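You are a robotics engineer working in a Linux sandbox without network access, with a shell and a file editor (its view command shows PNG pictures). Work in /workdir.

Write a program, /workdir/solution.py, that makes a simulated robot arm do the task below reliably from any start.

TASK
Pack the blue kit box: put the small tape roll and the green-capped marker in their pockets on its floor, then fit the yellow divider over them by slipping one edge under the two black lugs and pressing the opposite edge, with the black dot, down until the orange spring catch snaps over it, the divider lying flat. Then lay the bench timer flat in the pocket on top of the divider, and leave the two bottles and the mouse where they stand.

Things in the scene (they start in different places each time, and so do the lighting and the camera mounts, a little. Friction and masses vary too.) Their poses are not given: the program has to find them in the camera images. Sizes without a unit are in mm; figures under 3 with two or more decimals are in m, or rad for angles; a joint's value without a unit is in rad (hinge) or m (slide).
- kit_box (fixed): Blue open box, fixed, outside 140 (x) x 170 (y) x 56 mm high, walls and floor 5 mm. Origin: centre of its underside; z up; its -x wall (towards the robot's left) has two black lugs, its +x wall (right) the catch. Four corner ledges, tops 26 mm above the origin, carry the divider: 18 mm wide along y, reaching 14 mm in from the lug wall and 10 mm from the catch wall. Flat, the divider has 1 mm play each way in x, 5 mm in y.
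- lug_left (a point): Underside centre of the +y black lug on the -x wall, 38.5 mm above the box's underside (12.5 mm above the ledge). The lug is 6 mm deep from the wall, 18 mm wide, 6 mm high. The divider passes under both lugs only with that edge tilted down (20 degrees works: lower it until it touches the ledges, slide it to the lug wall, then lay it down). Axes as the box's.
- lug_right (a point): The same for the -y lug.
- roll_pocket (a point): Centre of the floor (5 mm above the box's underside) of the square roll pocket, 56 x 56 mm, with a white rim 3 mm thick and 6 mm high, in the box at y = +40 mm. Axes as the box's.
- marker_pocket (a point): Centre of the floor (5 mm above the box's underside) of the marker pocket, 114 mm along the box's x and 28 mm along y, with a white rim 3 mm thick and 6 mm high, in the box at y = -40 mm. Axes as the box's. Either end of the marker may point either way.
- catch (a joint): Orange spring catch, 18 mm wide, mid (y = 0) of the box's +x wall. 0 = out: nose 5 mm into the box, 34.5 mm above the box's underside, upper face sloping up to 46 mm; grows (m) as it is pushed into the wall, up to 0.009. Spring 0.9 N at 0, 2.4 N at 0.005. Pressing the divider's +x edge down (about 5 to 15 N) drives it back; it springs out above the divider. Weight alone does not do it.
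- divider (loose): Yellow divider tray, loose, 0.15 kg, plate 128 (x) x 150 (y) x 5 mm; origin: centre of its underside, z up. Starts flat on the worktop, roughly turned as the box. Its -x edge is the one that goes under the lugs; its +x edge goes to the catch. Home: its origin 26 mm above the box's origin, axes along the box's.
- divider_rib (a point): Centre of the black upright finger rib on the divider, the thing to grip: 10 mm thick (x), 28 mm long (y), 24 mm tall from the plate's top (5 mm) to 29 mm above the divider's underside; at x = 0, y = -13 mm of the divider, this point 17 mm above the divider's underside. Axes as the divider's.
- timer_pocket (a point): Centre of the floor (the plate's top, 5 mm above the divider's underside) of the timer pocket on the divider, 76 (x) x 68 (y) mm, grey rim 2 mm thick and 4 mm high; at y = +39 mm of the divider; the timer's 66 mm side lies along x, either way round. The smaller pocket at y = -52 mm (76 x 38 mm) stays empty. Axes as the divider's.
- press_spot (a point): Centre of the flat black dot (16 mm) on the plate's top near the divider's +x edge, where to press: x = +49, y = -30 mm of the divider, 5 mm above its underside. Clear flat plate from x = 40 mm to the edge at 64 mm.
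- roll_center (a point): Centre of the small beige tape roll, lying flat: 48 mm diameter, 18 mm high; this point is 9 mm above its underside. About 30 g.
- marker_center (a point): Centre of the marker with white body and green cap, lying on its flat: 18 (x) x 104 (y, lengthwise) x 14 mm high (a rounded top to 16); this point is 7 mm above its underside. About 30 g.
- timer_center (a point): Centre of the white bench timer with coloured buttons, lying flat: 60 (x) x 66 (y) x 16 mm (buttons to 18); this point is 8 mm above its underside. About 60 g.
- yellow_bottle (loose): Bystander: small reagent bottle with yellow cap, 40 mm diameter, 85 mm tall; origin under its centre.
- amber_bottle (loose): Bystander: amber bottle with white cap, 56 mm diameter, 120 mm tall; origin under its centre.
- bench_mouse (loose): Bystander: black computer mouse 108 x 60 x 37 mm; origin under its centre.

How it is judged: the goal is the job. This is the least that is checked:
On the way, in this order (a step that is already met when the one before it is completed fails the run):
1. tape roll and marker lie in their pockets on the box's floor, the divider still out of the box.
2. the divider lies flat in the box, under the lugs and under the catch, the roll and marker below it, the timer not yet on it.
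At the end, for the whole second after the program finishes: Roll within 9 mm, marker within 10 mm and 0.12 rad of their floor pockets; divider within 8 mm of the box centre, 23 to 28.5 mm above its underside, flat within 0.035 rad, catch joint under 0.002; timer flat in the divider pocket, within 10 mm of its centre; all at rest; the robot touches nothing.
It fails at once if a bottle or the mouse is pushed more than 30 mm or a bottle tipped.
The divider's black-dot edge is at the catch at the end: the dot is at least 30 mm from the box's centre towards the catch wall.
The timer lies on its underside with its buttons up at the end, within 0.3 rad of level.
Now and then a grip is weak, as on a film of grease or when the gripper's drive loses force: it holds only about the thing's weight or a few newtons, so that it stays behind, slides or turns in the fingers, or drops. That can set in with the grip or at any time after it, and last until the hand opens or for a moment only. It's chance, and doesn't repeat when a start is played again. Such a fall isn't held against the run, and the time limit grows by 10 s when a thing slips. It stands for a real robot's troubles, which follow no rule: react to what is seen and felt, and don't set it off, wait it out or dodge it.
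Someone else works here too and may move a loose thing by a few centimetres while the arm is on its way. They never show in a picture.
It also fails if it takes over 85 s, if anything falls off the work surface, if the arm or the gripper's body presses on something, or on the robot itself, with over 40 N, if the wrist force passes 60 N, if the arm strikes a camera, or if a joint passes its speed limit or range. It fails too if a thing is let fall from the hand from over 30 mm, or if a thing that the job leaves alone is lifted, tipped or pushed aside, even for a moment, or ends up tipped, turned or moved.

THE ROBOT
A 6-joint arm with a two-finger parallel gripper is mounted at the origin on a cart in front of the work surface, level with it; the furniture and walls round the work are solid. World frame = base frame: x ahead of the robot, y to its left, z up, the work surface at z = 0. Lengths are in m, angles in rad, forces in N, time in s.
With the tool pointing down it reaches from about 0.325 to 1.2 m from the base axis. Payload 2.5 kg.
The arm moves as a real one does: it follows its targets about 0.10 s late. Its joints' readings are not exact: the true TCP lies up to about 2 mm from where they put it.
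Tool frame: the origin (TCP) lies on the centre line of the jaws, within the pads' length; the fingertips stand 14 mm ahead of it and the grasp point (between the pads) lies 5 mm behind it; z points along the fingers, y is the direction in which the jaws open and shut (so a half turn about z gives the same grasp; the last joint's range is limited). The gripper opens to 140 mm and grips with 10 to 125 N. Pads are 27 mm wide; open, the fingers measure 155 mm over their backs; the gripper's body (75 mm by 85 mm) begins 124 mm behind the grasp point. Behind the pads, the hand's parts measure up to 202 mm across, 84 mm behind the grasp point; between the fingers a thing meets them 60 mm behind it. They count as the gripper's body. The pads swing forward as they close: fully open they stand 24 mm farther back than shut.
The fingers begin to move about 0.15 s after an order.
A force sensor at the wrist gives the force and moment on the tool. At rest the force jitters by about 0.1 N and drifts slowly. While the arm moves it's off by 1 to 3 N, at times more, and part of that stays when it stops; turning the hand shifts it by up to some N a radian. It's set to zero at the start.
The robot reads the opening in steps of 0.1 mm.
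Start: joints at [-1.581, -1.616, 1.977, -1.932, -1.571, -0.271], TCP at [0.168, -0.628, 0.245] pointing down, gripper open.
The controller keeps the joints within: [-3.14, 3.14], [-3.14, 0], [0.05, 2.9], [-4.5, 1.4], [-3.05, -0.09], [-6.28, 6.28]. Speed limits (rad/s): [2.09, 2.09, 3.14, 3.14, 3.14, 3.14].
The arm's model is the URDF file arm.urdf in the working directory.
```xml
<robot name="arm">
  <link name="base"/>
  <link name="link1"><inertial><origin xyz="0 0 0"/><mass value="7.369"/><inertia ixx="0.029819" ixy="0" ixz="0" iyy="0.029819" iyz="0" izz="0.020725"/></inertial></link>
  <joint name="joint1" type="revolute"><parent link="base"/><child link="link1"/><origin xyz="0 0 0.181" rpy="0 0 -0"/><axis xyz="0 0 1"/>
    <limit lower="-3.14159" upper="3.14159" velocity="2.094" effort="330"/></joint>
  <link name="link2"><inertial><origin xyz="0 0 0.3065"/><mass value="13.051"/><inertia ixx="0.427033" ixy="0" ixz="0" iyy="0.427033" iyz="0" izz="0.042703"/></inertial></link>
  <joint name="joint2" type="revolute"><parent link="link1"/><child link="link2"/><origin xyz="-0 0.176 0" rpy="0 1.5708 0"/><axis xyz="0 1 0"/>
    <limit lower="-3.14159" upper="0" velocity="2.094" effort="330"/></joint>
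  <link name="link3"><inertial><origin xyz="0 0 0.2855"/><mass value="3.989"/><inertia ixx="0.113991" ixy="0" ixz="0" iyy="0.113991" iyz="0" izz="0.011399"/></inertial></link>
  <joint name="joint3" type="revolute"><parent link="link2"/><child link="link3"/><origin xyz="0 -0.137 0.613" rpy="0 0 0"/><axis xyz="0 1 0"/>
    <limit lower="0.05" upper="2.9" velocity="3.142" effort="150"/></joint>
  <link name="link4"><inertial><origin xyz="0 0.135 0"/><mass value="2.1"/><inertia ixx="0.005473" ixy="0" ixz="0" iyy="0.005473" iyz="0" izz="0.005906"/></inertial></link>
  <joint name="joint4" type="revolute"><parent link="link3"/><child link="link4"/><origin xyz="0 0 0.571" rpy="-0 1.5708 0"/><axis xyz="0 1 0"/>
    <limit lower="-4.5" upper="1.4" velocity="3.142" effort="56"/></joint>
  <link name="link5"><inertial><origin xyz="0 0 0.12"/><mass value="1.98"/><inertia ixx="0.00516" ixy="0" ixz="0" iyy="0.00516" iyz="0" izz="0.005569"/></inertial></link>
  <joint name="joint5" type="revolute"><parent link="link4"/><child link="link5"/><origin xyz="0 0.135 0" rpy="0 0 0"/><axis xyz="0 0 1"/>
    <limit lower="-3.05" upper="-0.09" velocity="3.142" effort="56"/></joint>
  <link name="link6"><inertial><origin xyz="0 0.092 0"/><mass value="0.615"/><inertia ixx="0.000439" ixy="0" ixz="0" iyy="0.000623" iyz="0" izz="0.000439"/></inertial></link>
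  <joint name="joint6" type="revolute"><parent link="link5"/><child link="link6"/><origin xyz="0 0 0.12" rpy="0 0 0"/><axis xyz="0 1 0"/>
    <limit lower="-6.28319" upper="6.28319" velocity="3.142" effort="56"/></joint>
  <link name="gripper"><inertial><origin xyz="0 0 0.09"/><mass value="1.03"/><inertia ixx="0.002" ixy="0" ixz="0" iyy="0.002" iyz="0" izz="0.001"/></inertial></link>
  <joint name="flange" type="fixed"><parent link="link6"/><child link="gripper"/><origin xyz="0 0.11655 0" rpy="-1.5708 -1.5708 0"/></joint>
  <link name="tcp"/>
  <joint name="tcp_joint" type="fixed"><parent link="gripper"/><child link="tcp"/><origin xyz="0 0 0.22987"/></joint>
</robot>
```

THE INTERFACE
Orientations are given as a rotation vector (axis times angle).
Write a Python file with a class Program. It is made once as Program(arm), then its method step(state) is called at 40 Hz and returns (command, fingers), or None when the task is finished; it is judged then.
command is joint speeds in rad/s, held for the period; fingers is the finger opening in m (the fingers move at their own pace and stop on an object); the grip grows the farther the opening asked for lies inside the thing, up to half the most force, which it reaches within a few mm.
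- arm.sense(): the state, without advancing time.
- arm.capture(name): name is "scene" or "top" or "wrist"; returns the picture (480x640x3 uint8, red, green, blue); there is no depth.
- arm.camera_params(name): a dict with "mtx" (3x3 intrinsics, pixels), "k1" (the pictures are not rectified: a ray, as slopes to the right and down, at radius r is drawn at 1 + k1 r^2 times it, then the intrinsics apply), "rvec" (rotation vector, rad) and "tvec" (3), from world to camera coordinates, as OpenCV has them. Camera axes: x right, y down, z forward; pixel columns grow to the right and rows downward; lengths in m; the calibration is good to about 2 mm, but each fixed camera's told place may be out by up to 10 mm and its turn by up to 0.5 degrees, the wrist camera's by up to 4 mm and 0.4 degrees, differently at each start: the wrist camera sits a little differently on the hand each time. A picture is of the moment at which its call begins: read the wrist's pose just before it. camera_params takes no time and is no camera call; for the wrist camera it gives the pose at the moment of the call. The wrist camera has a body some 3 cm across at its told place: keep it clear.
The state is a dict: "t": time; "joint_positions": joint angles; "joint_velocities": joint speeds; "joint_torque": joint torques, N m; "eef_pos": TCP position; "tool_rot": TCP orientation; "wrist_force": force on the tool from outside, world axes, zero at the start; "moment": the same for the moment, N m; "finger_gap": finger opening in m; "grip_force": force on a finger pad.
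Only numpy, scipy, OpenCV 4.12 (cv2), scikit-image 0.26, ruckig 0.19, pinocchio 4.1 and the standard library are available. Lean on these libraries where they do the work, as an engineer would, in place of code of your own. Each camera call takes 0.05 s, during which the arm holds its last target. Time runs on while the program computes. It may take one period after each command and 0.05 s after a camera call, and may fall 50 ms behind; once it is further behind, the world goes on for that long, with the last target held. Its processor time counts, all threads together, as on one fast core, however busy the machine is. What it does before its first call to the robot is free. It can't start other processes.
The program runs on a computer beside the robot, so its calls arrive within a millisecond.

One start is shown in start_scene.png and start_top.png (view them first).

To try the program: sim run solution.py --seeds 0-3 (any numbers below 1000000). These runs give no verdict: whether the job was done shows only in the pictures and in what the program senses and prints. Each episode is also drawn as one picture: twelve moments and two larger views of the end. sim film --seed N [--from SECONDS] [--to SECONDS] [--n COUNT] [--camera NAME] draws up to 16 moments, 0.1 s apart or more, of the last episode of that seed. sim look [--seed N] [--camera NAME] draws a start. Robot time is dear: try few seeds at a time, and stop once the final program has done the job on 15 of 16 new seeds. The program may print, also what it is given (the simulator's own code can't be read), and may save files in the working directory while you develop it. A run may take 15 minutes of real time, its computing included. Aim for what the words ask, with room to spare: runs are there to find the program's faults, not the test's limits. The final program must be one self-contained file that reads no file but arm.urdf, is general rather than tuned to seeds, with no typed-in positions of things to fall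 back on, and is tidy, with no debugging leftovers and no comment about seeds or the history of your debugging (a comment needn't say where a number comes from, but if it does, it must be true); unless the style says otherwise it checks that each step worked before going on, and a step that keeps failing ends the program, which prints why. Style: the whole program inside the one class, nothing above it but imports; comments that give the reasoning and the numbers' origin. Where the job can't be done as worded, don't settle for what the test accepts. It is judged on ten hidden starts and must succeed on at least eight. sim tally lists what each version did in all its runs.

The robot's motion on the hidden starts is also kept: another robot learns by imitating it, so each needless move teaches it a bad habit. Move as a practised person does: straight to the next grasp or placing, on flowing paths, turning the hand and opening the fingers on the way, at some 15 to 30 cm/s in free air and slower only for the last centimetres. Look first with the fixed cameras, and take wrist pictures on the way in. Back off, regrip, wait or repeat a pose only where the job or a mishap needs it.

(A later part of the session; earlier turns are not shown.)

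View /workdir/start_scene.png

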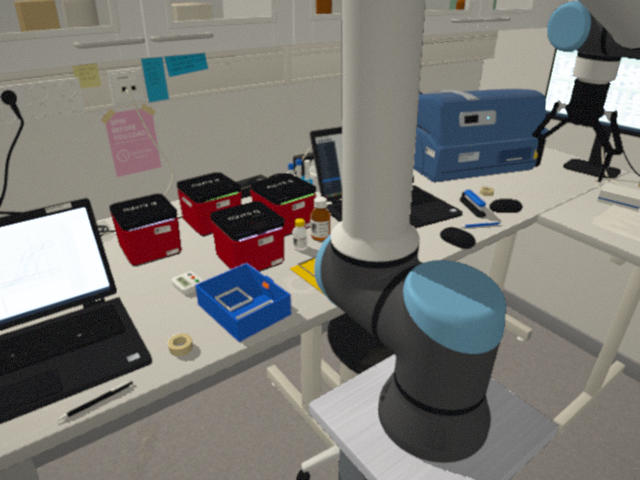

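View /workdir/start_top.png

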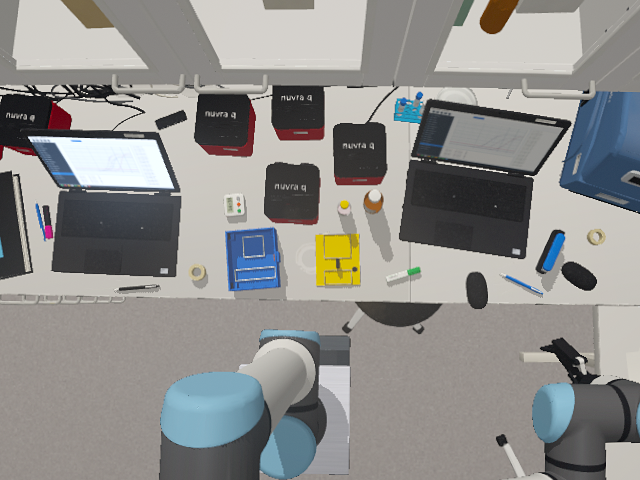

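```bash
cd /workdir; cat > solution.py <<'E'
from types import SimpleNamespace

import cv2
import numpy as np
import pinocchio as pin
import ruckig
from scipy.optimize import least_squares


class Program:
    """Packs the kit box: marker, roll, divider, timer.

    The top camera gives the layout. Wrist pictures taken on the way in give the
    last millimetre, and the wrist force gives the moment of each set-down.

    Frames are 4x4 matrices. A thing's frame is at the centre of its underside,
    z up. The hand frame is the tool frame turned half about x, so that its z is
    up too: the jaws close along its y and the camera is on its +x side.
    A pose is a frame written as (x, y, z, roll, pitch, yaw).
    """

    DT = 0.025
    TRIES = 4
    FLIP = np.diag([1.0, -1.0, -1.0, 1.0])      # tool frame <-> hand frame

    # Speeds, m/s. Fingertips on a hard surface load the arm by about 45 N/mm
    # and the arm lags 0.1 s, so contact is sought at a creep.
    FAST, NEAR, CREEP = 0.27, 0.09, 0.006
    TOUCH, BUMP = 3.5, 14.0     # N; the sensor is off by up to 5 N in fast moves

    # From the task's description of the box and the divider.
    WALL, FLOOR, LEDGE, PLATE = 0.056, 0.005, 0.026, 0.005
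    DOT = (0.049, -0.030, PLATE)
    # Height of the fingertips, or of the load, when crossing the bench.
    CROSSING = WALL + 0.022
    # The devices and bottles behind the box are about 0.12 m high.
    TALL = 0.135

    # width: between the jaws. half: half size in x and y. top: its height.
    # tips: fingertip height above its underside, just over its pocket's rim.
    # spot, turn: where and how the hand stands in the thing's frame.
    # pocket, play: its pocket's floor centre, and the room it has there.
    THINGS = {
        "marker": SimpleNamespace(
            width=0.018, half=(0.009, 0.052), top=0.016, tips=0.0065, spot=(0, 0),
            turn=np.pi / 2, pocket=(0, -0.040, FLOOR), play=(0.005, 0.005)),
        "roll": SimpleNamespace(
            width=0.048, half=(0.024, 0.024), top=0.018, tips=0.0065, spot=(0, 0),
            turn=0.0, pocket=(0, 0.040, FLOOR), play=(0.004, 0.004)),
        "timer": SimpleNamespace(
            width=0.066, half=(0.030, 0.033), top=0.018, tips=0.0055, spot=(0, 0),
            turn=0.0, pocket=(0, 0.039, PLATE), play=(0.005, 0.004)),
        "divider": SimpleNamespace(
            width=0.010, half=(0.064, 0.075), top=0.029, tips=0.010, spot=(0, -0.013),
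            turn=np.pi / 2),
    }

    # Hue (degrees), saturation and value ranges once the worktop is made white.
    COLOURS = {
        "blue": ((195, 245), (0.35, 1), (0.10, 9)),
        "yellow": ((42, 72), (0.42, 1), (0.25, 9)),
        "beige": ((33, 64), (0.12, 0.42), (0.30, 9)),
        "green": ((105, 170), (0.28, 1), (0.18, 9)),
        "orange": ((3, 32), (0.38, 1), (0.35, 9)),
        "display": ((58, 110), (0.09, 0.36), (0.30, 9)),
        "red": ((-25, 38), (0.35, 1), (0.15, 9)),
        "black": ((-25, 335), (0, 1), (0, 0.22)),
    }
    # Measured in wrist pictures: the marker's cap along its y, the timer's
    # buttons and display, and how far the fingertips show towards the camera.
    CAP = (0.013, 0.052)
    ORANGE_BUTTON, GREEN_BUTTON, DISPLAY = (0.0127, 0), (0.0127, -0.0196), (-0.013, 0)
    TIP_FRONT = 0.011

    class Mishap(Exception):
        """A step went wrong in a way that another try may mend."""

    class GiveUp(Exception):
        """The job cannot go on."""

    def __init__(self, arm):
        self.arm = arm
        self.model = pin.buildModelFromUrdf("arm.urdf")
        self.data = self.model.createData()
        self.tcp = self.model.getFrameId("tcp")
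        self.shapes = self.make_shapes()
        self.job = self.run()
        self.state = None
        self.moves = []
        self.pace = 1.0             # rate of the moves' clock, for braking
        self.held = None            # name of the thing in the fingers
        self.where = {}             # name -> last known frame
        self.mount = np.eye(4)      # the hand as the told wrist camera sees it
        self.tip_edges = []

    def step(self, state):
        if self.state is None:
            self.joints = np.array(state["joint_positions"])
            self.rest = self.pose_of(self.hand(state))
            self.fingers = state["finger_gap"]
            self.calm_force = np.array(state["wrist_force"])
        self.state = state
        self.force = state["wrist_force"] - self.calm_force
        try:
            next(self.job)
        except StopIteration:
            return None
        except self.GiveUp as why:
            print(f"Stopped at {state['t']:.1f} s: {why}")
            return None
        for move in self.moves:
            move.time += self.pace * self.DT
        self.rest = self.rest + sum(m.delta for m in self.moves if self.left(m) <= 0)
        self.moves = [m for m in self.moves if self.left(m) > 0]
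        return self.joint_speeds(self.frame_of(self.pose())), self.fingers

    # ------------------------------------------------------------------ the job

    def run(self):
        self.survey()
        yield from self.persist("marker", self.pack)
        yield from self.persist("roll", self.pack)
        yield from self.persist("divider", self.hook_divider)
        yield from self.persist("divider", self.press_divider)
        yield from self.persist("timer", self.pack)
        yield from self.settle()

    def persist(self, name, action):
        """Try an action until it works, finding the thing anew after a mishap."""
        for _ in range(self.TRIES):
            try:
                yield from action(name)
                return
            except self.Mishap as what:
                print(f"{self.state['t']:.1f} s, {name}: {what}")
                yield from self.recover(name)
        raise self.GiveUp(f"the {name} went wrong {self.TRIES} times")

    def recover(self, name):
        """Stop, put back what is still in the hand, and find the thing again."""
        yield from self.brake()
        if self.held:
            try:
                yield from self.put_back(name)
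            except self.Mishap as what:
                if self.held:
                    raise self.GiveUp(f"the {name} cannot be put back: {what}")
                yield from self.brake()
        # Look from here, then from over the walls with the fingers out of the
        # way, then from high up, and last with the top camera.
        width = self.THINGS[name].width
        for tips, gap in ((0, width + 0.012), (self.CROSSING, 0.09), (0.22, 0.12)):
            self.rise(tips + self.tip_reach(0))
            yield from self.settle(guard=False)
            self.fingers = gap
            yield from self.wait(lambda: abs(self.state["finger_gap"] - gap) < 0.002, 1.0, False)
            if self.locate(name, self.wrist_view(), lost=True):
                return
        guesses = self.guesses(name, self.view("top"), lost=True)
        if not guesses:
            raise self.GiveUp(f"the {name} is nowhere to be seen the right way up")
        self.where[name] = self.nearest(guesses, self.where[name])

    def pack(self, name):
        """Take the marker, the roll or the timer to its pocket."""
        if self.in_pocket(name):
            yield from self.lift(self.CROSSING + self.tip_reach(0), guard=False)
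            return
        thing = self.THINGS[name]
        yield from self.pick(name)
        height = self.CROSSING + self.grasp[2, 3]
        yield from self.lift(height)
        yield from self.cross(self.above(self.placing(name), height))
        self.locate(self.holder(name), self.wrist_view())
        goal = self.placing(name)
        yield from self.line_up(goal)
        yield from self.set_down(goal)
        yield from self.release(thing.width + 0.010)
        yield from self.lift(self.CROSSING + self.tip_reach(0), guard=False)
        if not (self.locate(name, self.wrist_view()) and self.in_pocket(name)):
            raise self.Mishap("it is not seen in its pocket")

    def holder(self, name):
        return "divider" if name == "timer" else "box"

    def pocket(self, name):
        return self.where[self.holder(name)] @ self.frame(self.THINGS[name].pocket)

    def placing(self, name):
        """The hand's pose with the thing in its pocket. The jaws lie along the
        box's x, where there is room for them, except on the marker."""
        pose = self.pose_of(self.pocket(name))
        yaw = self.handy(pose[5] + (0 if name == "marker" else np.pi / 2))
        return np.r_[pose[:2], pose[2] + self.grasp[2, 3], 0, 0, yaw]

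    def in_pocket(self, name):
        thing = self.THINGS[name]
        seen = np.linalg.inv(self.pocket(name)) @ self.where[name]
        outline = np.zeros((1, 3)) if name == "roll" else self.block(thing.half, 0, 0)
        size = np.array(thing.half[::-1]) * (name != "roll")     # long side along x
        over = np.abs(self.apply(seen, outline)[:, :2]) - size - thing.play
        return bool(np.all(over < 0))

    def hook_divider(self, name):
        """Slip the divider's edge under the lugs and lean it on the catch."""
        if self.divider_hooked():
            yield from self.lift(self.rib_clearance(), guard=False)
            return
        steep, leaning = np.radians(20), np.radians(7.5)
        # The edge's lower corner comes down between the lugs (to x = -59 mm, plus
        # 1.7 mm for the tilted plate's thickness) and the ledges' end (-51 mm).
        entry = (-0.0545, self.LEDGE)
        yield from self.pick(name)
        if self.over_box(self.where[name][:3, 3]):
            # After a failed try its edge may be partly under a lug.
            self.move(np.r_[0.008 * self.where[name][:3, 0], 0, 0, 0], self.NEAR / 3)
            yield from self.settle()
        over = self.hooking((entry[0], self.CROSSING), steep)
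        yield from self.lift(over[2])
        yield from self.cross(over)
        self.check_divider_grip()

        goal = self.hooking(entry, steep)
        yield from self.line_up(goal)
        yield from self.set_down(goal)
        # Slide just clear of the ledges until the upper corner meets the wall.
        inward = -self.where["box"][:3, 0]
        self.move([0, 0, 0.0007, 0, 0, 0], self.NEAR)
        yield from self.feel(inward, 0.0065, 0.005, self.NEAR / 3)
        # Turn about the edge. A straight move cuts the arc by 0.5 mm towards
        # the ledge and the wall, so the edge is kept off both.
        edge = self.edge_in_box()
        edge = (edge[0] + 0.0004, edge[1] + 0.0002)
        self.move(self.hooking(edge, leaning) - self.goal(), self.NEAR / 2)
        yield from self.settle()
        yield from self.release(0.030)
        yield from self.lift(self.rib_clearance(), guard=False)
        if not (self.locate(name, self.wrist_view()) and self.divider_hooked()):
            raise self.Mishap("its edge is not seen under the lugs")

    def hooking(self, edge, tilt):
        """The hand's pose with the divider's lug edge at (x, z) of the box."""
        pivot = self.frame((edge[0], 0, edge[1]), pitch=-tilt)
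        return self.pose_of(self.where["box"] @ pivot @ self.frame((0.064, 0, 0)) @ self.grasp)

    def edge_in_box(self):
        divider = self.frame_of(self.goal()) @ np.linalg.inv(self.grasp)
        return self.apply(np.linalg.inv(self.where["box"]) @ divider, (-0.064, 0, 0))[[0, 2]]

    def rib_clearance(self):
        """Hand height that passes over the rib of the divider leaning on the catch."""
        return self.LEDGE + 0.008 + self.THINGS["divider"].top + 0.010 + self.tip_reach(0)

    def check_divider_grip(self):
        """Measure how the divider sits in the fingers; small slips are allowed for."""
        view = self.wrist_view()
        carried = view.hand @ np.linalg.inv(self.grasp)
        # The pads fix all but sliding along y and z and turning about x.
        seen = self.fit(view, self.shapes["divider"], carried,
                        (0.001, 0.01, 0.01, 0.2, 0.005, 0.02), (30, 12, 5, 3))
        if seen is None:
            raise self.Mishap("it is not seen where the fingers should hold it")
        slip = self.pose_of(np.linalg.inv(carried) @ seen)
        self.grasp = np.linalg.inv(seen) @ view.hand
        if abs(slip[3]) > 0.07 or np.linalg.norm(slip[:3]) > 0.008:
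            raise self.Mishap("it has slipped in the fingers")

    def divider_in_box(self):
        return self.pose_of(np.linalg.inv(self.where["box"]) @ self.where["divider"])

    def divider_hooked(self):
        """Hooked, its centre is at most 8 mm over the ledges; on top of the lugs
        or of a wall it is 15 mm or more over them."""
        x, y, z, _, _, yaw = self.divider_in_box()
        return abs(x) < 0.004 and abs(y) < 0.008 and abs(yaw) < 0.06 and z < self.LEDGE + 0.0125

    def press_divider(self, name):
        """Press the dot with shut fingers until the plate lies on all four ledges."""
        if not self.divider_hooked():
            yield from self.hook_divider(name)
        box, (_, y, z, *_) = self.where["box"], self.divider_in_box()
        dot = self.pose_of(box @ self.frame((self.DOT[0], self.DOT[1] + y, 0), yaw=np.pi / 2))
        home = self.LEDGE + self.PLATE + self.tip_reach(0)
        # The dot is 113 mm from the pivot and the plate's centre 64 mm.
        raised = max(z - self.LEDGE, 0) * 113 / 64
        self.fingers = 0.0
        self.rise(self.rib_clearance())
        yield from self.cross(self.above(dot, self.goal()[2]))
        move = self.move([0, 0, home + raised + 0.003 - self.goal()[2], 0, 0, 0], self.NEAR)
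        yield from self.wait(lambda: self.left(move) < 0.1)
        # The catch yields to 15 N at most, so 22 N is the ledges, or a jam.
        met = yield from self.feel((0, 0, -1), 0, raised + 0.007, creep=0.008, limit=22.0)
        low = self.pose()[2] < home + 0.003
        yield from self.lift(self.CROSSING + self.tip_reach(0), guard=False)
        seen = self.locate(name, self.wrist_view())
        if not (met and low and seen and self.divider_in_box()[2] < self.LEDGE + 0.004):
            raise self.Mishap("it has not stayed down under the catch")
        self.seat_divider()

    def seat_divider(self):
        """Latched, it is flat on the ledges; only x, y and yaw are taken as seen."""
        x, y, _, _, _, yaw = self.divider_in_box()
        self.where["divider"] = self.where["box"] @ self.frame((x, y, self.LEDGE), yaw=yaw)

    # ---------------------------------------------------------------- handling

    def pick(self, name):
        """Go to the thing, following it with the wrist camera, and grip it."""
        thing = self.THINGS[name]
        goal, gap = self.choose_grasp(name)
        hover = thing.top - thing.tips + 0.020      # tips 20 mm above its top
        if np.linalg.norm((goal - self.goal())[:2]) > 0.015:
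            height = max(self.CROSSING + self.tip_reach(0), goal[2] + hover)
            yield from self.lift(height, guard=False)
            yield from self.cross(self.above(goal, height), gap)
        else:
            yield from self.lift(goal[2] + hover, guard=False)
        self.fingers = gap
        # Someone may move it meanwhile: go on only once a picture from close
        # by agrees with where the hand is heading.
        for look in range(5):
            if not self.locate(name, self.wrist_view()):
                raise self.Mishap("it is not where it was last seen")
            goal, self.fingers = self.choose_grasp(name, goal[5])
            shift = yield from self.line_up(goal)
            if look and shift < 0.004:
                break
            self.move([0, 0, goal[2] + hover - self.goal()[2], 0, 0, 0], self.FAST)
            yield from self.wait(lambda: self.left() < 0.2)
        else:
            raise self.Mishap("it does not keep still")
        self.move(goal - self.goal(), self.NEAR)
        # The fingers start 0.15 s after the order, when the arm has caught up.
        yield from self.wait(lambda: self.left() < 0.03)
        self.fingers = thing.width - 0.003
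        gripped = yield from self.wait(lambda: self.state["grip_force"] > 10, 0.9, False)
        yield from self.wait(lambda: False, 0.1, False)
        if not gripped or abs(self.state["finger_gap"] - thing.width) > 0.004:
            raise self.Mishap("the grip is weak, or not on it")
        self.held, self.taken_from = name, self.where[name]
        self.grasp = np.linalg.inv(self.where[name]) @ self.frame_of(goal)

    def choose_grasp(self, name, yaw=None):
        """The gripping pose and the opening to arrive with, clear of neighbours."""
        thing = self.THINGS[name]
        spot = (*thing.spot, thing.tips + self.tip_reach(thing.width))
        pose = self.pose_of(self.where[name] @ self.frame(spot, yaw=thing.turn))
        if name == "roll":
            # Any heading will do: prefer the one already chosen, or else the
            # one it will be put down with.
            liked = self.pose_of(self.where["box"])[5] + np.pi / 2 if yaw is None else yaw
            yaws = [self.handy(liked + turn) for turn in np.arange(12) * np.pi / 12]
        else:
            liked = pose[5] if name == "divider" else self.handy(pose[5])
            yaws = [liked]
        options = []
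        for spare in (0.024, 0.012):
            for heading in yaws:
                option, gap = np.r_[pose[:5], heading], thing.width + spare
                room = min(self.clearance([option], gap)[0], 0.012)
                options.append((room - 0.002 * abs(heading - liked) + 0.1 * spare, option, gap))
        return max(options, key=lambda option: option[0])[1:]

    def set_down(self, goal):
        """Lower to 2.5 mm short of the goal, then on until the support is felt."""
        yield from self.feel((0, 0, -1), self.goal()[2] - goal[2] - 0.0025, 0.006, self.FAST / 2)

    def release(self, gap):
        name, self.held = self.held, None
        self.where[name] = self.hand(self.state) @ np.linalg.inv(self.grasp)
        self.fingers = gap
        # By the time the arm answers the next order they are fully clear.
        free = self.THINGS[name].width + 0.002
        if not (yield from self.wait(lambda: self.state["finger_gap"] > free, 1.0, False)):
            raise self.GiveUp("the fingers do not open")

    def put_back(self, name):
        """Return a badly held thing to the bench so that it can be gripped anew."""
        place = self.origin[name] if self.over_box(self.taken_from[:3, 3]) else self.taken_from
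        goal = self.pose_of(place @ self.grasp)
        if np.linalg.norm((goal - self.goal())[:2]) > 0.015:
            height = max(self.goal()[2], goal[2] + self.CROSSING + 0.02)
            yield from self.lift(height, guard=False)
            yield from self.cross(self.above(goal, height))
        else:
            yield from self.line_up(goal)
        yield from self.set_down(goal)
        yield from self.release(self.THINGS[name].width + 0.012)

    # ------------------------------------------------------------------ motion
    # The hand's pose is the sum of overlapping jerk-limited moves, so a lift, a
    # crossing, a correction and a descent flow into each other.

    def move(self, delta, speed, bow=(0, 0)):
        """Start a move by delta; bow bends its middle sideways."""
        delta, bow = np.array(delta, float), np.r_[bow, 0, 0, 0, 0]
        # A radian counts as 0.17 m, which keeps turning under 1.6 rad/s.
        length = max(np.hypot(np.linalg.norm(delta[:3]), 3 * np.linalg.norm(bow)),
                     0.17 * np.linalg.norm(delta[3:]), 1e-6)
        limits = ruckig.InputParameter(1)
        limits.target_position = [length]
        limits.max_velocity, limits.max_acceleration, limits.max_jerk = [speed], [0.8], [6.0]
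        profile = ruckig.Trajectory(1)
        ruckig.Ruckig(1).calculate(limits, profile)
        move = SimpleNamespace(delta=delta, bow=bow, length=length, profile=profile, time=0.0)
        self.moves.append(move)
        return move

    def left(self, move=None):
        """Time left of one move, or of them all."""
        return max((m.profile.duration - m.time for m in ([move] if move else self.moves)), default=0)

    def pose(self):
        pose = self.rest.copy()
        for move in self.moves:
            done = move.profile.at_time(move.time)[0][0] / move.length
            pose += done * move.delta + 4 * done * (1 - done) * move.bow
        return pose

    def goal(self):
        return self.rest + sum(move.delta for move in self.moves)

    def joint_speeds(self, hand):
        """Speeds that bring the controller's joint target to this hand frame."""
        tool, joints = hand @ self.FLIP, self.joints.copy()
        for _ in range(2):
            jacobian = pin.computeFrameJacobian(
                self.model, self.data, joints, self.tcp, pin.LOCAL_WORLD_ALIGNED)
            pin.framesForwardKinematics(self.model, self.data, joints)
            now = self.data.oMf[self.tcp]
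            error = np.r_[tool[:3, 3] - now.translation, pin.log3(tool[:3, :3] @ now.rotation.T)]
            joints += np.linalg.solve(jacobian, error)
        speeds = (joints - self.joints) / self.DT
        speeds /= max(1, np.max(np.abs(speeds) / (0.85 * self.model.velocityLimit)))
        self.joints = self.joints + speeds * self.DT
        return speeds

    def wait(self, done, timeout=np.inf, guard=True):
        """Let time pass until done(), watching for a drop or a knock."""
        end = self.state["t"] + timeout
        while not done():
            if self.state["t"] >= end:
                return False
            self.watch_grip()
            if guard and np.linalg.norm(self.force) > self.BUMP:
                self.flinch()
                raise self.Mishap("the hand met something unexpected")
            # Follow the sensor's drift; a contact builds up far faster.
            self.calm_force += 0.1 * self.force
            yield
        return True

    def watch_grip(self):
        if self.held and self.state["finger_gap"] < self.fingers + 0.0005 and self.state["grip_force"] < 1:
            name, self.held = self.held, None
            self.where[name] = self.lying(self.hand(self.state) @ np.linalg.inv(self.grasp), name)
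            raise self.Mishap("it has slipped out of the fingers")

    def settle(self, guard=True):
        yield from self.wait(lambda: not self.moves, guard=guard)
        yield from self.wait(lambda: False, 0.1, guard)

    def brake(self):
        while self.moves and self.pace > 0:
            self.pace = max(self.pace - self.DT / 0.25, 0)
            yield
        self.rest, self.moves, self.pace = self.pose(), [], 1.0

    def flinch(self):
        """Drop all moves and pull the target back to where the lagging arm is."""
        self.rest, self.moves = self.pose_of(self.hand(self.state)), []
        self.rest[:3] += 0.0002 * self.force / np.linalg.norm(self.force)

    def feel(self, direction, clear, reach, speed=NEAR, creep=CREEP, limit=TOUCH):
        """Cover the clear distance, then creep on by up to reach until resisted."""
        way = np.r_[direction, 0, 0, 0]
        self.move(way * max(clear, 0), speed)
        yield from self.wait(lambda: self.left() < 0.1)
        self.move(way * reach, creep)
        # Braking upsets the force reading until the arm is down to the creep.
        steady = self.state["t"] + 0.25
        while self.moves:
            self.watch_grip()
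            settling = self.state["t"] < steady
            if -self.force @ way[:3] > limit + 3 * settling:
                self.flinch()
                return True
            if np.linalg.norm(self.force) > limit + self.BUMP:
                self.flinch()
                raise self.Mishap("it is jammed")
            self.calm_force += 0.2 * settling * self.force
            yield
        return False

    def rise(self, height):
        if height > self.goal()[2] + 0.001:
            return self.move([0, 0, height - self.goal()[2], 0, 0, 0], self.FAST)

    def lift(self, height, guard=True):
        """Start upwards; return halfway, when a crossing can safely blend in."""
        move = self.rise(height)
        if move:
            yield from self.wait(lambda: move.time > move.profile.duration / 2, guard=guard)

    def cross(self, goal, gap=None):
        """Cross to goal, round anything tall or else over it. Returns 0.3 s
        early, with the place in view of the wrist camera."""
        start = self.goal()
        bow = self.plan_bow(start, goal, max(self.fingers, gap or 0))
        if bow is None:
            height = max(goal[2], start[2]) + self.TALL - self.WALL
            yield from self.lift(height)
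            yield from self.wait(lambda: self.left() < 0.2)
            start, goal, bow = self.goal(), self.above(goal, height), (0, 0)
        move = self.move(goal - start, self.FAST, bow)
        if gap is not None:
            yield from self.wait(lambda: move.time > 0.2)       # out of the box by now
            self.fingers = gap
        yield from self.wait(lambda: self.left(move) < 0.3)

    def line_up(self, goal):
        """Correct all but the height; a large correction gets a head start."""
        delta = self.above(goal, self.goal()[2]) - self.goal()
        move = self.move(delta, self.FAST / 2)
        yield from self.wait(lambda: self.left(move) < 0.35)
        return move.length

    def plan_bow(self, start, goal, gap):
        """The least sideways bow that keeps hand and load clear, or None."""
        way = (goal - start)[:2]
        side = np.array([-way[1], way[0]]) / max(np.linalg.norm(way), 1e-6)
        done = np.linspace(0, 1, 21)[:, None]
        for size in sorted(np.arange(-7, 8) * 0.018, key=abs):
            path = start + done * (goal - start)
            path[:, :2] += 4 * done * (1 - done) * size * side
            room = self.clearance(path, gap, tall_only=True)
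            # The ends are as they are; the way between may not be tighter.
            wanted = min(0.016, max(min(room[0], room[-1]) - 0.002, 0.004))
            if room[1:-1].min() >= wanted and np.hypot(*path[:, :2].T).min() > 0.35:
                return size * side
        return None

    def clearance(self, poses, gap, tall_only=False):
        """Horizontal room round the hand and its load at each pose."""
        tips = -self.tip_reach(gap)
        # Discs (x, y, lowest z, radius) for the pads, knuckles and outer links.
        discs = [(x, side * y, tips + z, radius) for side in (-1, 1) for x, y, z, radius in (
            (-0.009, gap / 2 + 0.003, 0, 0.005), (0.009, gap / 2 + 0.003, 0, 0.005),
            (0, gap / 2 + 0.010, 0.046, 0.016), (0, max(gap / 2 + 0.020, 0.045), 0.070, 0.020))]
        if self.held:
            half = self.THINGS[self.held].half
            rim = [(i * half[0], j * half[1], 0) for i in np.linspace(-1, 1, 5) for j in (-1, 0, 1)]
            discs += [(*point, 0) for point in self.apply(np.linalg.inv(self.grasp), rim)]
        discs = np.array(discs)
        points = np.array([self.apply(self.frame_of(pose), discs[:, :3]) for pose in poses])
        # The map is as the top camera saw it; the box ties it to the wrist's view.
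        mapped = points[..., :2] - self.where["box"][:2, 3] + self.origin["box"][:2, 3]
        cell = np.clip((mapped - self.map.corner) / self.map.cell, 0, np.array(self.map.tall.shape) - 1)
        cell = tuple(np.moveaxis(cell.astype(int), -1, 0))
        room = np.where(points[..., 2] < self.TALL, self.map.tall[cell], 1)
        if not tall_only:
            room = np.minimum(room, np.where(points[..., 2] < 0.035, self.map.low[cell], 1))
            local = np.abs(self.apply(np.linalg.inv(self.where["box"]), points)[..., :2])
            walls = np.abs(np.max(local - (0.0675, 0.0825), axis=-1)) - 0.0025
            room = np.minimum(room, np.where(points[..., 2] < self.WALL, walls, 1))
        return np.min(room - discs[:, 3], axis=1)

    # -------------------------------------------------------------- perception

    def survey(self):
        """Find everything in the top picture, and map what stands in the way."""
        view = self.view("top")
        for name in ("box", "divider", "marker", "roll", "timer"):
            guesses = self.guesses(name, view, lost=True)
            if not guesses:
                raise self.GiveUp(f"the {name} is not seen from the top camera")
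            # Look-alikes lie farther along the bench than the kit's own things.
            self.where[name] = self.nearest(guesses, self.where.get("box", np.eye(4)))
        self.origin = dict(self.where)

        cell, corner = 0.003, self.where["box"][:2, 3] - (0.35, 0.85)
        grid = corner + cell * np.moveaxis(np.mgrid[:250, :570], 0, -1)
        seen = self.sample(view, self.project(view, np.dstack([grid, np.zeros(grid.shape[:2])])))
        # The devices are red with black lids, one bottle is amber and the other
        # has a yellow cap. Whatever else is dark (laptops, the mouse) is low.
        red, dark = self.mask(seen, "red"), seen.max(axis=-1) < 0.45
        local = np.linalg.norm(grid[:, :, None] - [f[:2, 3] for f in self.where.values()], axis=-1)
        foreign = np.all(local > (0.105, 0.105, 0.055, 0.035, 0.045), axis=-1)
        _, labels = cv2.connectedComponents(np.uint8(red | dark & ~self.mask(seen, "blue")))
        counts = np.bincount(labels[red & foreign], minlength=labels.max() + 1)
        tall = (counts > 25)[labels]
        tall |= cv2.dilate(np.uint8(self.mask(seen, "yellow") & foreign), np.ones((13, 13))) > 0
        distance = [cell * cv2.distanceTransform(np.uint8(~m), cv2.DIST_L2, 5) for m in (tall, dark & foreign)]
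        self.map = SimpleNamespace(cell=cell, corner=corner, tall=distance[0], low=distance[1])
        self.wrist_view()       # the wide-open fingers give the camera's distance best

    def view(self, camera):
        """A picture with the worktop made white, and the camera it was taken with."""
        state, told = self.arm.sense(), self.arm.camera_params(camera)
        picture = self.arm.capture(camera)
        pixels = picture[::8, ::8].reshape(-1, 3).astype(np.float32)
        pale = pixels[np.ptp(pixels, axis=1) < 0.2 * pixels.max(axis=1)]
        level = pale.sum(axis=1)
        white = np.median(pale[level > 0.8 * np.percentile(level, 95)], axis=0)
        from_world = self.frame(np.ravel(told["tvec"]))
        from_world[:3, :3] = cv2.Rodrigues(np.array(told["rvec"], float))[0]
        return SimpleNamespace(
            image=cv2.transform(picture.astype(np.float32), np.diag(1 / white)),
            from_world=from_world, matrix=np.array(told["mtx"], float),
            lens=np.array([told["k1"], 0, 0, 0]), hand=self.hand(state), gap=state["finger_gap"])

    def wrist_view(self):
        """A wrist picture. The told mount is up to 4 mm out, so the open
        fingertips in the picture are used to put it right."""
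        view = self.view("wrist")
        view.from_world = view.from_world @ view.hand       # from the hand, for now
        if not self.held and view.gap > 0.036 and abs(view.gap - self.fingers) < 0.001:
            mount = self.mount
            for reach in (3,) if len(self.tip_edges) > 1 else (12, 4):
                edges, _ = self.find_edges(view, self.tip_shape(view.gap), mount, reach)
                mount = self.solve(view, np.vstack(self.tip_edges + [edges]), np.eye(4), mount,
                                   (0.003, 0.003, 0.003, 0.0005, 0.0005, 0.003))
            self.mount = mount
            self.tip_edges.append(edges)
        view.from_world = view.from_world @ self.mount @ np.linalg.inv(view.hand)
        return view

    def locate(self, name, view, lost=False):
        """Update where a thing is from a wrist picture; False if it is not seen."""
        known = self.where[name]
        if name == "box":
            starts, spread = [known], (0.004, 0.004, 1e-5, 1e-5, 1e-5, 0.02)
        else:
            guesses = self.guesses(name, view, lost)
            guesses.sort(key=lambda guess: np.linalg.norm((guess - known)[:2, 3]))
            starts, spread = [known] + guesses[:2], (0.02, 0.02, 1e-5, 1e-5, 1e-5, 0.3)
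            if name != "divider":
                starts = guesses[:2] + [self.lying(known, name)] * (not lost)
            elif lost or self.over_box(known[:3, 3]):
                spread = (0.02, 0.02, 0.02, 0.1, 0.1, 0.3)      # it may lie tilted
        for start in starts:
            reaches = (30, 12, 4, 3) if name in ("box", "divider") else (8, 4, 3)
            seen = self.fit(view, self.shapes[name], start, spread, reaches)
            if seen is not None:
                self.where[name] = seen
                return True
        return False

    def guesses(self, name, view, lost):
        """Rough frames for a thing, from patches of its colour and size."""
        if name in ("box", "divider"):
            # Both lie with their +x side towards the robot's right.
            colour, z = ("blue", self.WALL) if name == "box" else ("yellow", self.PLATE)
            found = []
            for centre, _, angle in self.patches(view, colour, z, (0.10, 0.17), (0.12, 0.20), 7):
                yaw = (angle + np.pi / 4) % (np.pi / 2) - 3 * np.pi / 4
                found.append(self.frame((*centre, 0), yaw=yaw))
            return found if name == "box" else [self.lying(frame, name) for frame in found]
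        z = self.support(self.where[name][:3, 3], name) if name in self.where else 0
        if name == "roll":
            found = [self.frame((*centre, 0)) for centre, _, _ in
                     self.patches(view, "beige", z + 0.014, (0.025, 0.058), (0.040, 0.062))]
        elif name == "timer":
            found, small = [], (0.003, 0.016)
            greens = self.patches(view, "green", z + 0.018, small, small)
            for orange, _, _ in self.patches(view, "orange", z + 0.018, small, small):
                for green, _, _ in greens:
                    dx, dy = orange - green
                    if abs(np.hypot(dx, dy) + self.GREEN_BUTTON[1]) < 0.005:
                        found.append(self.frame((*orange, 0), yaw=np.arctan2(-dx, dy))
                                     @ self.frame((-self.ORANGE_BUTTON[0], 0, 0)))
        else:
            found = []
            for centre, _, angle in self.patches(view, "green", z + 0.010, (0.010, 0.027), (0.028, 0.050)):
                ends = [self.frame((*centre, 0), yaw=angle + end + turn) @ self.frame((0, -np.mean(self.CAP), 0))
                        for end in (-np.pi / 2, np.pi / 2) for turn in np.linspace(-0.2, 0.2, 9)]
                if not lost:
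                    ends = [end for end in ends[4::9] if end[:3, 1] @ self.where[name][:3, 1] > 0]
                found += sorted(ends, key=lambda end: self.barrel_shows(view, self.lying(end, name)))[-1:]
        return [self.lying(frame, name) for frame in found]

    def barrel_shows(self, view, marker):
        """How well both faint sides of the marker's white barrel show there."""
        along, across = np.mgrid[-0.048:0.008:0.004, -0.013:0.0131:0.002]
        points = self.apply(marker, np.dstack([across, along, np.full_like(along, 0.008)]))
        steps = np.abs(np.diff(self.sample(view, self.project(view, points)), axis=1)).sum(axis=-1)
        return np.minimum(np.minimum(steps[:, :5].max(axis=1), steps[:, -5:].max(axis=1)), 0.12).mean()

    def patches(self, view, colour, z, short, long, bridge=1):
        """(centre, size, direction of the long side) of patches at height z."""
        mask = cv2.morphologyEx(np.uint8(self.mask(view.image, colour)), cv2.MORPH_OPEN, np.ones((2, 2)))
        mask = cv2.morphologyEx(mask, cv2.MORPH_CLOSE, np.ones((bridge, bridge)))
        to_world, found = np.linalg.inv(view.from_world), []
        for contour in cv2.findContours(mask, cv2.RETR_EXTERNAL, cv2.CHAIN_APPROX_SIMPLE)[0]:
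            slopes = cv2.undistortPoints(np.float64(contour), view.matrix, view.lens)[:, 0]
            rays = np.c_[slopes, np.ones(len(slopes))] @ to_world[:3, :3].T
            points = to_world[:2, 3] + rays[:, :2] * (z - to_world[2, 3]) / rays[:, 2:]
            centre, size, angle = cv2.minAreaRect(np.float32(1000 * points))
            centre, size = np.array(centre) / 1000, np.array(size) / 1000
            within_reach = 0.325 < np.linalg.norm(centre) < 1.2
            if within_reach and short[0] <= min(size) <= short[1] and long[0] <= max(size) <= long[1]:
                found.append((centre, size, np.radians(angle + 90 * (size[1] > size[0]))))
        return found

    def fit(self, view, shape, start, spread, reaches):
        """Fit a shape's outlines to the colour edges, searching ever closer.
        spread is how far each of the frame's coordinates may be from start."""
        frame = start
        for reach in reaches:
            edges, visible = self.find_edges(view, shape, frame, reach)
            if len(edges) < 15:
                return None
            frame = self.solve(view, edges, start, frame, spread, max(reach / 6, 0.5))
        good = np.sum(np.abs(self.misfit(view, edges, frame)) < 1.5)
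        return frame if good >= max(15, 0.55 * visible) else None

    def find_edges(self, view, shape, frame, reach):
        """Rows of (shape point, edge pixel, outward normal), and how many outline
        points were in sight at all. Each part's outline is its convex hull."""
        rows, visible = [], 0
        offsets = np.arange(-reach - 3, reach + 3.1, 0.5)
        for colour, corners, usable in shape:
            pixels = self.project(view, self.apply(frame, corners))
            hull = cv2.convexHull(np.float32(pixels), returnPoints=False)[:, 0]
            hull = np.r_[hull, hull[0]]
            sides = np.diff(pixels[hull], axis=0)
            run = np.r_[0, np.cumsum(np.linalg.norm(sides, axis=1))]
            marks = np.arange(1, run[-1], np.clip(run[-1] / 150, 2, 8))
            points = np.stack([np.interp(marks, run, column) for column in corners[hull].T], axis=1)
            normals = (sides[:, ::-1] * (1, -1) / np.diff(run)[:, None])[np.searchsorted(run, marks) - 1]
            if usable:
                points, normals = points[usable(points)], normals[usable(points)]
            centres = self.project(view, self.apply(frame, points))
            rays = self.sample(view, centres[:, None] + offsets[:, None] * normals[:, None])
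            inside, black = self.mask(rays, colour), self.mask(rays, "black")
            # An edge has the colour just inside it and not just outside. Black
            # outside is a finger in front, as is all beyond the picture.
            ends = inside[:, 3:-7] & inside[:, 5:-5] & ~inside[:, 6:-4] & ~inside[:, 10:]
            if colour == "black":
                ends &= rays[:, 10:].min(axis=-1) > 0.4
            else:
                ends &= ~black[:, 10:] & ~black[:, 7:-3]
                rays = rays - rays.mean(axis=-1, keepdims=True)     # blind to grey shadows
            visible += np.sum(~black[:, len(offsets) // 2 - 4:len(offsets) // 2 + 7].any(axis=1))
            hit = ends.any(axis=1)
            last = 5 + np.argmin(np.where(ends, np.abs(offsets[5:-5]), np.inf), axis=1)
            # The edge itself is the centre of the colour change round there.
            window = last[:, None] + np.arange(-4, 5)
            change = np.take_along_axis(np.sum(np.diff(rays, axis=1) ** 2, axis=-1), window, axis=1) + 1e-9
            offset = np.sum(change * (offsets[window] + 0.25), axis=1) / change.sum(axis=1)
            rows.append(np.c_[points, centres + offset[:, None] * normals, normals][hit])
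        return np.vstack(rows), visible

    def misfit(self, view, edges, frame):
        error = self.project(view, self.apply(frame, edges[:, :3])) - edges[:, 3:5]
        return np.sum(error * edges[:, 5:], axis=1)

    def solve(self, view, edges, prior, guess, spread, scale=0.5):
        """The frame near prior that best explains the edges; stray ones count little."""
        spread = np.array(spread)
        free = spread > 1e-4

        def frame_at(x):
            pose = np.zeros(6)
            pose[free] = x * spread[free]
            return prior @ self.frame_of(pose)

        x = (self.pose_of(np.linalg.inv(prior) @ guess) / spread)[free]
        weights = 1 / np.hypot(1, self.misfit(view, edges, guess) / (4 * scale))
        for _ in range(2):
            x = least_squares(lambda x: np.r_[weights * self.misfit(view, edges, frame_at(x)), x],
                              x, method="lm", xtol=1e-3, ftol=1e-3).x
            weights = 1 / np.hypot(1, self.misfit(view, edges, frame_at(x)) / scale)
        return frame_at(x)

    def make_shapes(self):
        """Each thing's parts as (colour, corners, which outline points to use)."""
        cap = (0, np.mean(self.CAP))
        cap_half = np.ptp(self.CAP) / 2
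        return {
            # The catch's housing sticks out of the middle of the +x wall.
            "box": [("blue", self.block((0.070, 0.085), 0, self.WALL),
                     lambda p: (p[:, 0] < 0) | (np.abs(p[:, 1]) > 0.02))],
            # The pockets' grey rims hide the middle of the plate's ends.
            "divider": [("yellow", self.block((0.064, 0.075), 0, self.PLATE), lambda p: np.abs(p[:, 0]) > 0.043),
                        ("yellow", self.block((0.038, 0.034), self.PLATE, self.PLATE, (0, 0.039)), None)],
            "marker": [("green", np.vstack([self.block((0.0088, cap_half), 0.002, 0.011, cap),
                                            self.block((0.004, cap_half), 0.016, 0.016, cap)]), None)],
            "roll": [("beige", np.vstack([self.disc(0.024, 0), self.disc(0.024, 0.018)]), None)],
            "timer": [("display", self.block((0.0096, 0.023), 0.016, 0.016, self.DISPLAY), None),
                      ("orange", self.disc(0.0055, 0.0175, self.ORANGE_BUTTON), None),
                      ("green", self.disc(0.0055, 0.0175, self.GREEN_BUTTON), None)],
        }

    def tip_shape(self, gap):
        """The fingertips' end faces; their inner and front edges show cleanly."""
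        z = -self.tip_reach(gap)

        def usable(p):
            out = np.abs(p[:, 1]) - gap / 2
            return (out < 1e-4) & (np.abs(p[:, 0]) < 0.008) | (p[:, 0] > 0) & (np.abs(out - 0.0032) < 0.0018)

        return [("black", self.block((self.TIP_FRONT, 0.0032), z, z, (0, side * (gap / 2 + 0.0032))), usable)
                for side in (-1, 1)]

    def mask(self, rgb, colour):
        hsv = cv2.cvtColor(rgb, cv2.COLOR_RGB2HSV)
        low, high = np.array(self.COLOURS[colour], float).T
        found = cv2.inRange(hsv, low, high)
        if low[0] < 0:
            found |= cv2.inRange(hsv, low + (360, 0, 0), high + (360, 0, 0))
        return found > 0

    def project(self, view, points):
        local = self.apply(view.from_world, points)
        slopes = local[..., :2] / local[..., 2:]
        slopes = slopes * (1 + view.lens[0] * np.sum(slopes ** 2, axis=-1, keepdims=True))
        return slopes @ view.matrix[:2, :2].T + view.matrix[:2, 2]

    @staticmethod
    def sample(view, pixels):
        return cv2.remap(view.image, np.float32(pixels), None, cv2.INTER_LINEAR)

    # ---------------------------------------------------------------- geometry

    def over_box(self, point):
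        return bool(np.all(np.abs(self.apply(np.linalg.inv(self.where["box"]), point)[:2]) < (0.07, 0.085)))

    def support(self, point, name):
        """Height of what a thing at this place would lie on."""
        if name == "divider":
            return self.LEDGE + 0.015 if self.over_box(point) else 0.0
        local = self.apply(np.linalg.inv(self.where["divider"]), point)
        if np.all(np.abs(local[:2]) < self.THINGS["divider"].half):
            return self.where["divider"][2, 3] + self.PLATE
        return self.FLOOR if self.over_box(point) else 0.0

    def lying(self, frame, name):
        x, y, _, _, _, yaw = self.pose_of(frame)
        return self.frame((x, y, self.support((x, y, 0), name)), yaw=yaw)

    def hand(self, state):
        tool = self.frame(state["eef_pos"])
        tool[:3, :3] = pin.exp3(np.array(state["tool_rot"], float))
        return tool @ self.FLIP

    @staticmethod
    def tip_reach(gap):
        """Fingertips' lead on the TCP: 14 mm shut and 24 mm less at 140 mm open,
        which is the arc of a 100 mm link that starts 0.049 rad inwards."""
        return 0.014 - 0.1 * (np.cos(0.049) - np.sqrt(1 - (gap / 0.2 - 0.049) ** 2))

    @staticmethod
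    def handy(yaw):
        """Of the two headings that grip alike, the one from -135 to 45 degrees:
        the hand starts in that range and so never needs a half turn."""
        return (yaw + 0.75 * np.pi) % np.pi - 0.75 * np.pi

    @staticmethod
    def nearest(frames, to):
        return min(frames, key=lambda frame: np.linalg.norm((frame - to)[:2, 3]))

    @staticmethod
    def above(pose, height):
        return np.r_[pose[:2], height, pose[3:]]

    @staticmethod
    def frame(xyz, roll=0.0, pitch=0.0, yaw=0.0):
        frame = np.eye(4)
        frame[:3, :3], frame[:3, 3] = pin.rpy.rpyToMatrix(roll, pitch, yaw), xyz
        return frame

    def frame_of(self, pose):
        return self.frame(pose[:3], *pose[3:])

    @staticmethod
    def pose_of(frame):
        return np.r_[frame[:3, 3], pin.rpy.matrixToRpy(frame[:3, :3].copy())]

    @staticmethod
    def apply(frame, points):
        return np.asarray(points) @ frame[:3, :3].T + frame[:3, 3]

    @staticmethod
    def block(half, low, high, centre=(0, 0)):
        return np.array([(centre[0] + i * half[0], centre[1] + j * half[1], z)
                         for i in (-1, 1) for j in (-1, 1) for z in {low, high}])

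    @staticmethod
    def disc(radius, z, centre=(0, 0)):
        angles = np.linspace(0, 2 * np.pi, 32, endpoint=False)
        return np.c_[centre[0] + radius * np.cos(angles), centre[1] + radius * np.sin(angles), np.full(32, z)]
E
cat > off.py <<'E'
import glob,time,pickle,numpy as np,cv2
from solution import Program
np.set_printoptions(precision=1,suppress=True,linewidth=200)
class Arm:
    def sense(s): return s.d['st']
    def camera_params(s,n): return s.d[n][0]
    def capture(s,n): return s.d[n][1]
def mm(P,f): p=P.pose_of(f); return np.r_[p[:3]*1000,np.degrees(p[3:])]
def start(f):
    a=Arm(); a.d=pickle.load(open(f,'rb')); P=Program(a); P.fingers=.14; P.survey(); return a,P
if __name__=='__main__':
    maps=[]
    for f in sorted(glob.glob('d/start*')):
        t=time.process_time()
        try: a,P=start(f)
        except Exception as e:
            import traceback; traceback.print_exc(); continue
        print(f,'%.2f'%(time.process_time()-t),*[f'{k} {mm(P,v)[[0,1,5]].round()}' for k,v in P.where.items()],mm(P,P.mount),len(P.tip_edges[0]))
        maps.append(np.uint8(255-(P.map.tall==0)*120-(P.map.low==0)*60)[::-1,::-1])
    cv2.imwrite('m.png',np.vstack([np.hstack(maps[i:i+3]) for i in range(0,len(maps)-2,3)]))
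    a,P=start('d/start_0.0942.pkl')
    log,pics=pickle.load(open('d/fly.pkl','rb'))
    for tag,p,st,im in pics[1:]:
        a.d={'st':st,'wrist':(p,im)}; P.fingers=st['finger_gap']
        t=time.process_time(); v=P.wrist_view(); print(tag,mm(P,v.hand),'mount',mm(P,P.mount),'%.3f'%(time.process_time()-t))
        for n in P.where:
            t=time.process_time()
            if P.locate(n,v): print('     ',n,mm(P,P.where[n]),'%.3f'%(time.process_time()-t))
E
python3 off.py
```

View /workdir/m.png

```text
d/start_0.0973.pkl 0.11 box [ 468. -105.  -86.] divider [471. 111. -85.] marker [ 423. -303.  178.] roll [644. 178.   0.] timer [416. 280. -96.] [ 0.  -2.7  1.2 -0.   0.   0. ] 6
d/start_0.0981.pkl 0.07 box [463. 102. -97.] divider [ 465. -105.  -87.] marker [ 399. -321. -168.] roll [423. 285.   0.] timer [ 633.  175. -103.] [-0.5 -1.7  0.9 -0.  -0.  -0. ] 18
d/start_0.1006.pkl 0.07 box [454. 112. -96.] divider [ 447. -121.  -95.] marker [ 408. -302. -162.] roll [637. 172.   0.] timer [401. 285. -82.] [ 3.2  0.  -0.8  0.   0.   0. ] 18
d/start_0.1014.pkl 0.07 box [ 445. -114.  -84.] divider [448. 142. -91.] marker [ 406. -332.  168.] roll [612. 184.   0.] timer [384. 293. -80.] [ 0.  0.  0.  0. -0.  0.] 0
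d/start_0.1028.pkl 0.07 box [ 446. -127.  -93.] divider [459. 124. -97.] marker [ 422. -311.  169.] roll [419. 278.   0.] timer [623. 185. -86.] [ 4.4 -1.5 -0.4  0.   0.   0. ] 18
d/start_0.1091.pkl 0.07 box [452. 123. -86.] divider [ 460. -128.  -92.] marker [ 398. -323.  166.] roll [406. 268.   0.] timer [628. 179. -76.] [-0.2 -0.2  0.1 -0.  -0.  -0. ] 17
Traceback (most recent call last):
  File "/workdir/off.py", line 15, in <module>
    try: a,P=start(f)
             ~~~~~^^^
  File "/workdir/off.py", line 10, in start
    a=Arm(); a.d=pickle.load(open(f,'rb')); P=Program(a); P.fingers=.14; P.survey(); return a,P
                                                                         ~~~~~~~~^^
  File "/workdir/solution.py", line 576, in survey
    raise self.GiveUp(f"the {name} is not seen from the top camera")
solution.Program.GiveUp: the timer is not seen from the top camera
Traceback (most recent call last):
  File "/workdir/off.py", line 15, in <module>
    try: a,P=start(f)
             ~~~~~^^^
  File "/workdir/off.py", line 10, in start
    a=Arm(); a.d=pickle.load(open(f,'rb')); P=Program(a); P.fingers=.14; P.survey(); return a,P
                                                                         ~~~~~~~~^^
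  File "/workdir/solution.py", line 576, in survey
    raise self.GiveUp(f"the {name} is not seen from the top camera")
solution.Program.GiveUp: the timer is not seen from the top camera
Traceback (most recent call last):
  File "/workdir/off.py", line 15, in <module>
    try: a,P=start(f)
             ~~~~~^^^
  File "/workdir/off.py", line 10, in start
    a=Arm(); a.d=pickle.load(open(f,'rb')); P=Program(a); P.fingers=.14; P.survey(); return a,P
                                                                         ~~~~~~~~^^
  File "/workdir/solution.py", line 576, in survey
    raise self.GiveUp(f"the {name} is not seen from the top camera")
solution.Program.GiveUp: the timer is not seen from the top camera
Traceback (most recent call last):
  File "/workdir/off.py", line 15, in <module>
    try: a,P=start(f)
             ~~~~~^^^
  File "/workdir/off.py", line 10, in start
    a=Arm(); a.d=pickle.load(open(f,'rb')); P=Program(a); P.fingers=.14; P.survey(); return a,P
                                                                         ~~~~~~~~^^
  File "/workdir/solution.py", line 576, in survey
    raise self.GiveUp(f"the {name} is not seen from the top camera")
solution.Program.GiveUp: the timer is not seen from the top camera
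Traceback (most recent call last):
  File "/workdir/off.py", line 15, in <module>
    try: a,P=start(f)
             ~~~~~^^^
  File "/workdir/off.py", line 10, in start
    a=Arm(); a.d=pickle.load(open(f,'rb')); P=Program(a); P.fingers=.14; P.survey(); return a,P
                                                                         ~~~~~~~~^^
  File "/workdir/solution.py", line 576, in survey
    raise self.GiveUp(f"the {name} is not seen from the top camera")
solution.Program.GiveUp: the timer is not seen from the top camera
Traceback (most recent call last):
  File "/workdir/off.py", line 15, in <module>
    try: a,P=start(f)
             ~~~~~^^^
  File "/workdir/off.py", line 10, in start
    a=Arm(); a.d=pickle.load(open(f,'rb')); P=Program(a); P.fingers=.14; P.survey(); return a,P
                                                                         ~~~~~~~~^^
  File "/workdir/solution.py", line 576, in survey
    raise self.GiveUp(f"the {name} is not seen from the top camera")
solution.Program.GiveUp: the timer is not seen from the top camera
Traceback (most recent call last):
  File "/workdir/off.py", line 21, in <module>
    a,P=start('d/start_0.0942.pkl')
        ~~~~~^^^^^^^^^^^^^^^^^^^^^^
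  File "/workdir/off.py", line 10, in start
    a=Arm(); a.d=pickle.load(open(f,'rb')); P=Program(a); P.fingers=.14; P.survey(); return a,P
                                                                         ~~~~~~~~^^
  File "/workdir/solution.py", line 576, in survey
    raise self.GiveUp(f"the {name} is not seen from the top camera")
solution.Program.GiveUp: the timer is not seen from the top camera
```

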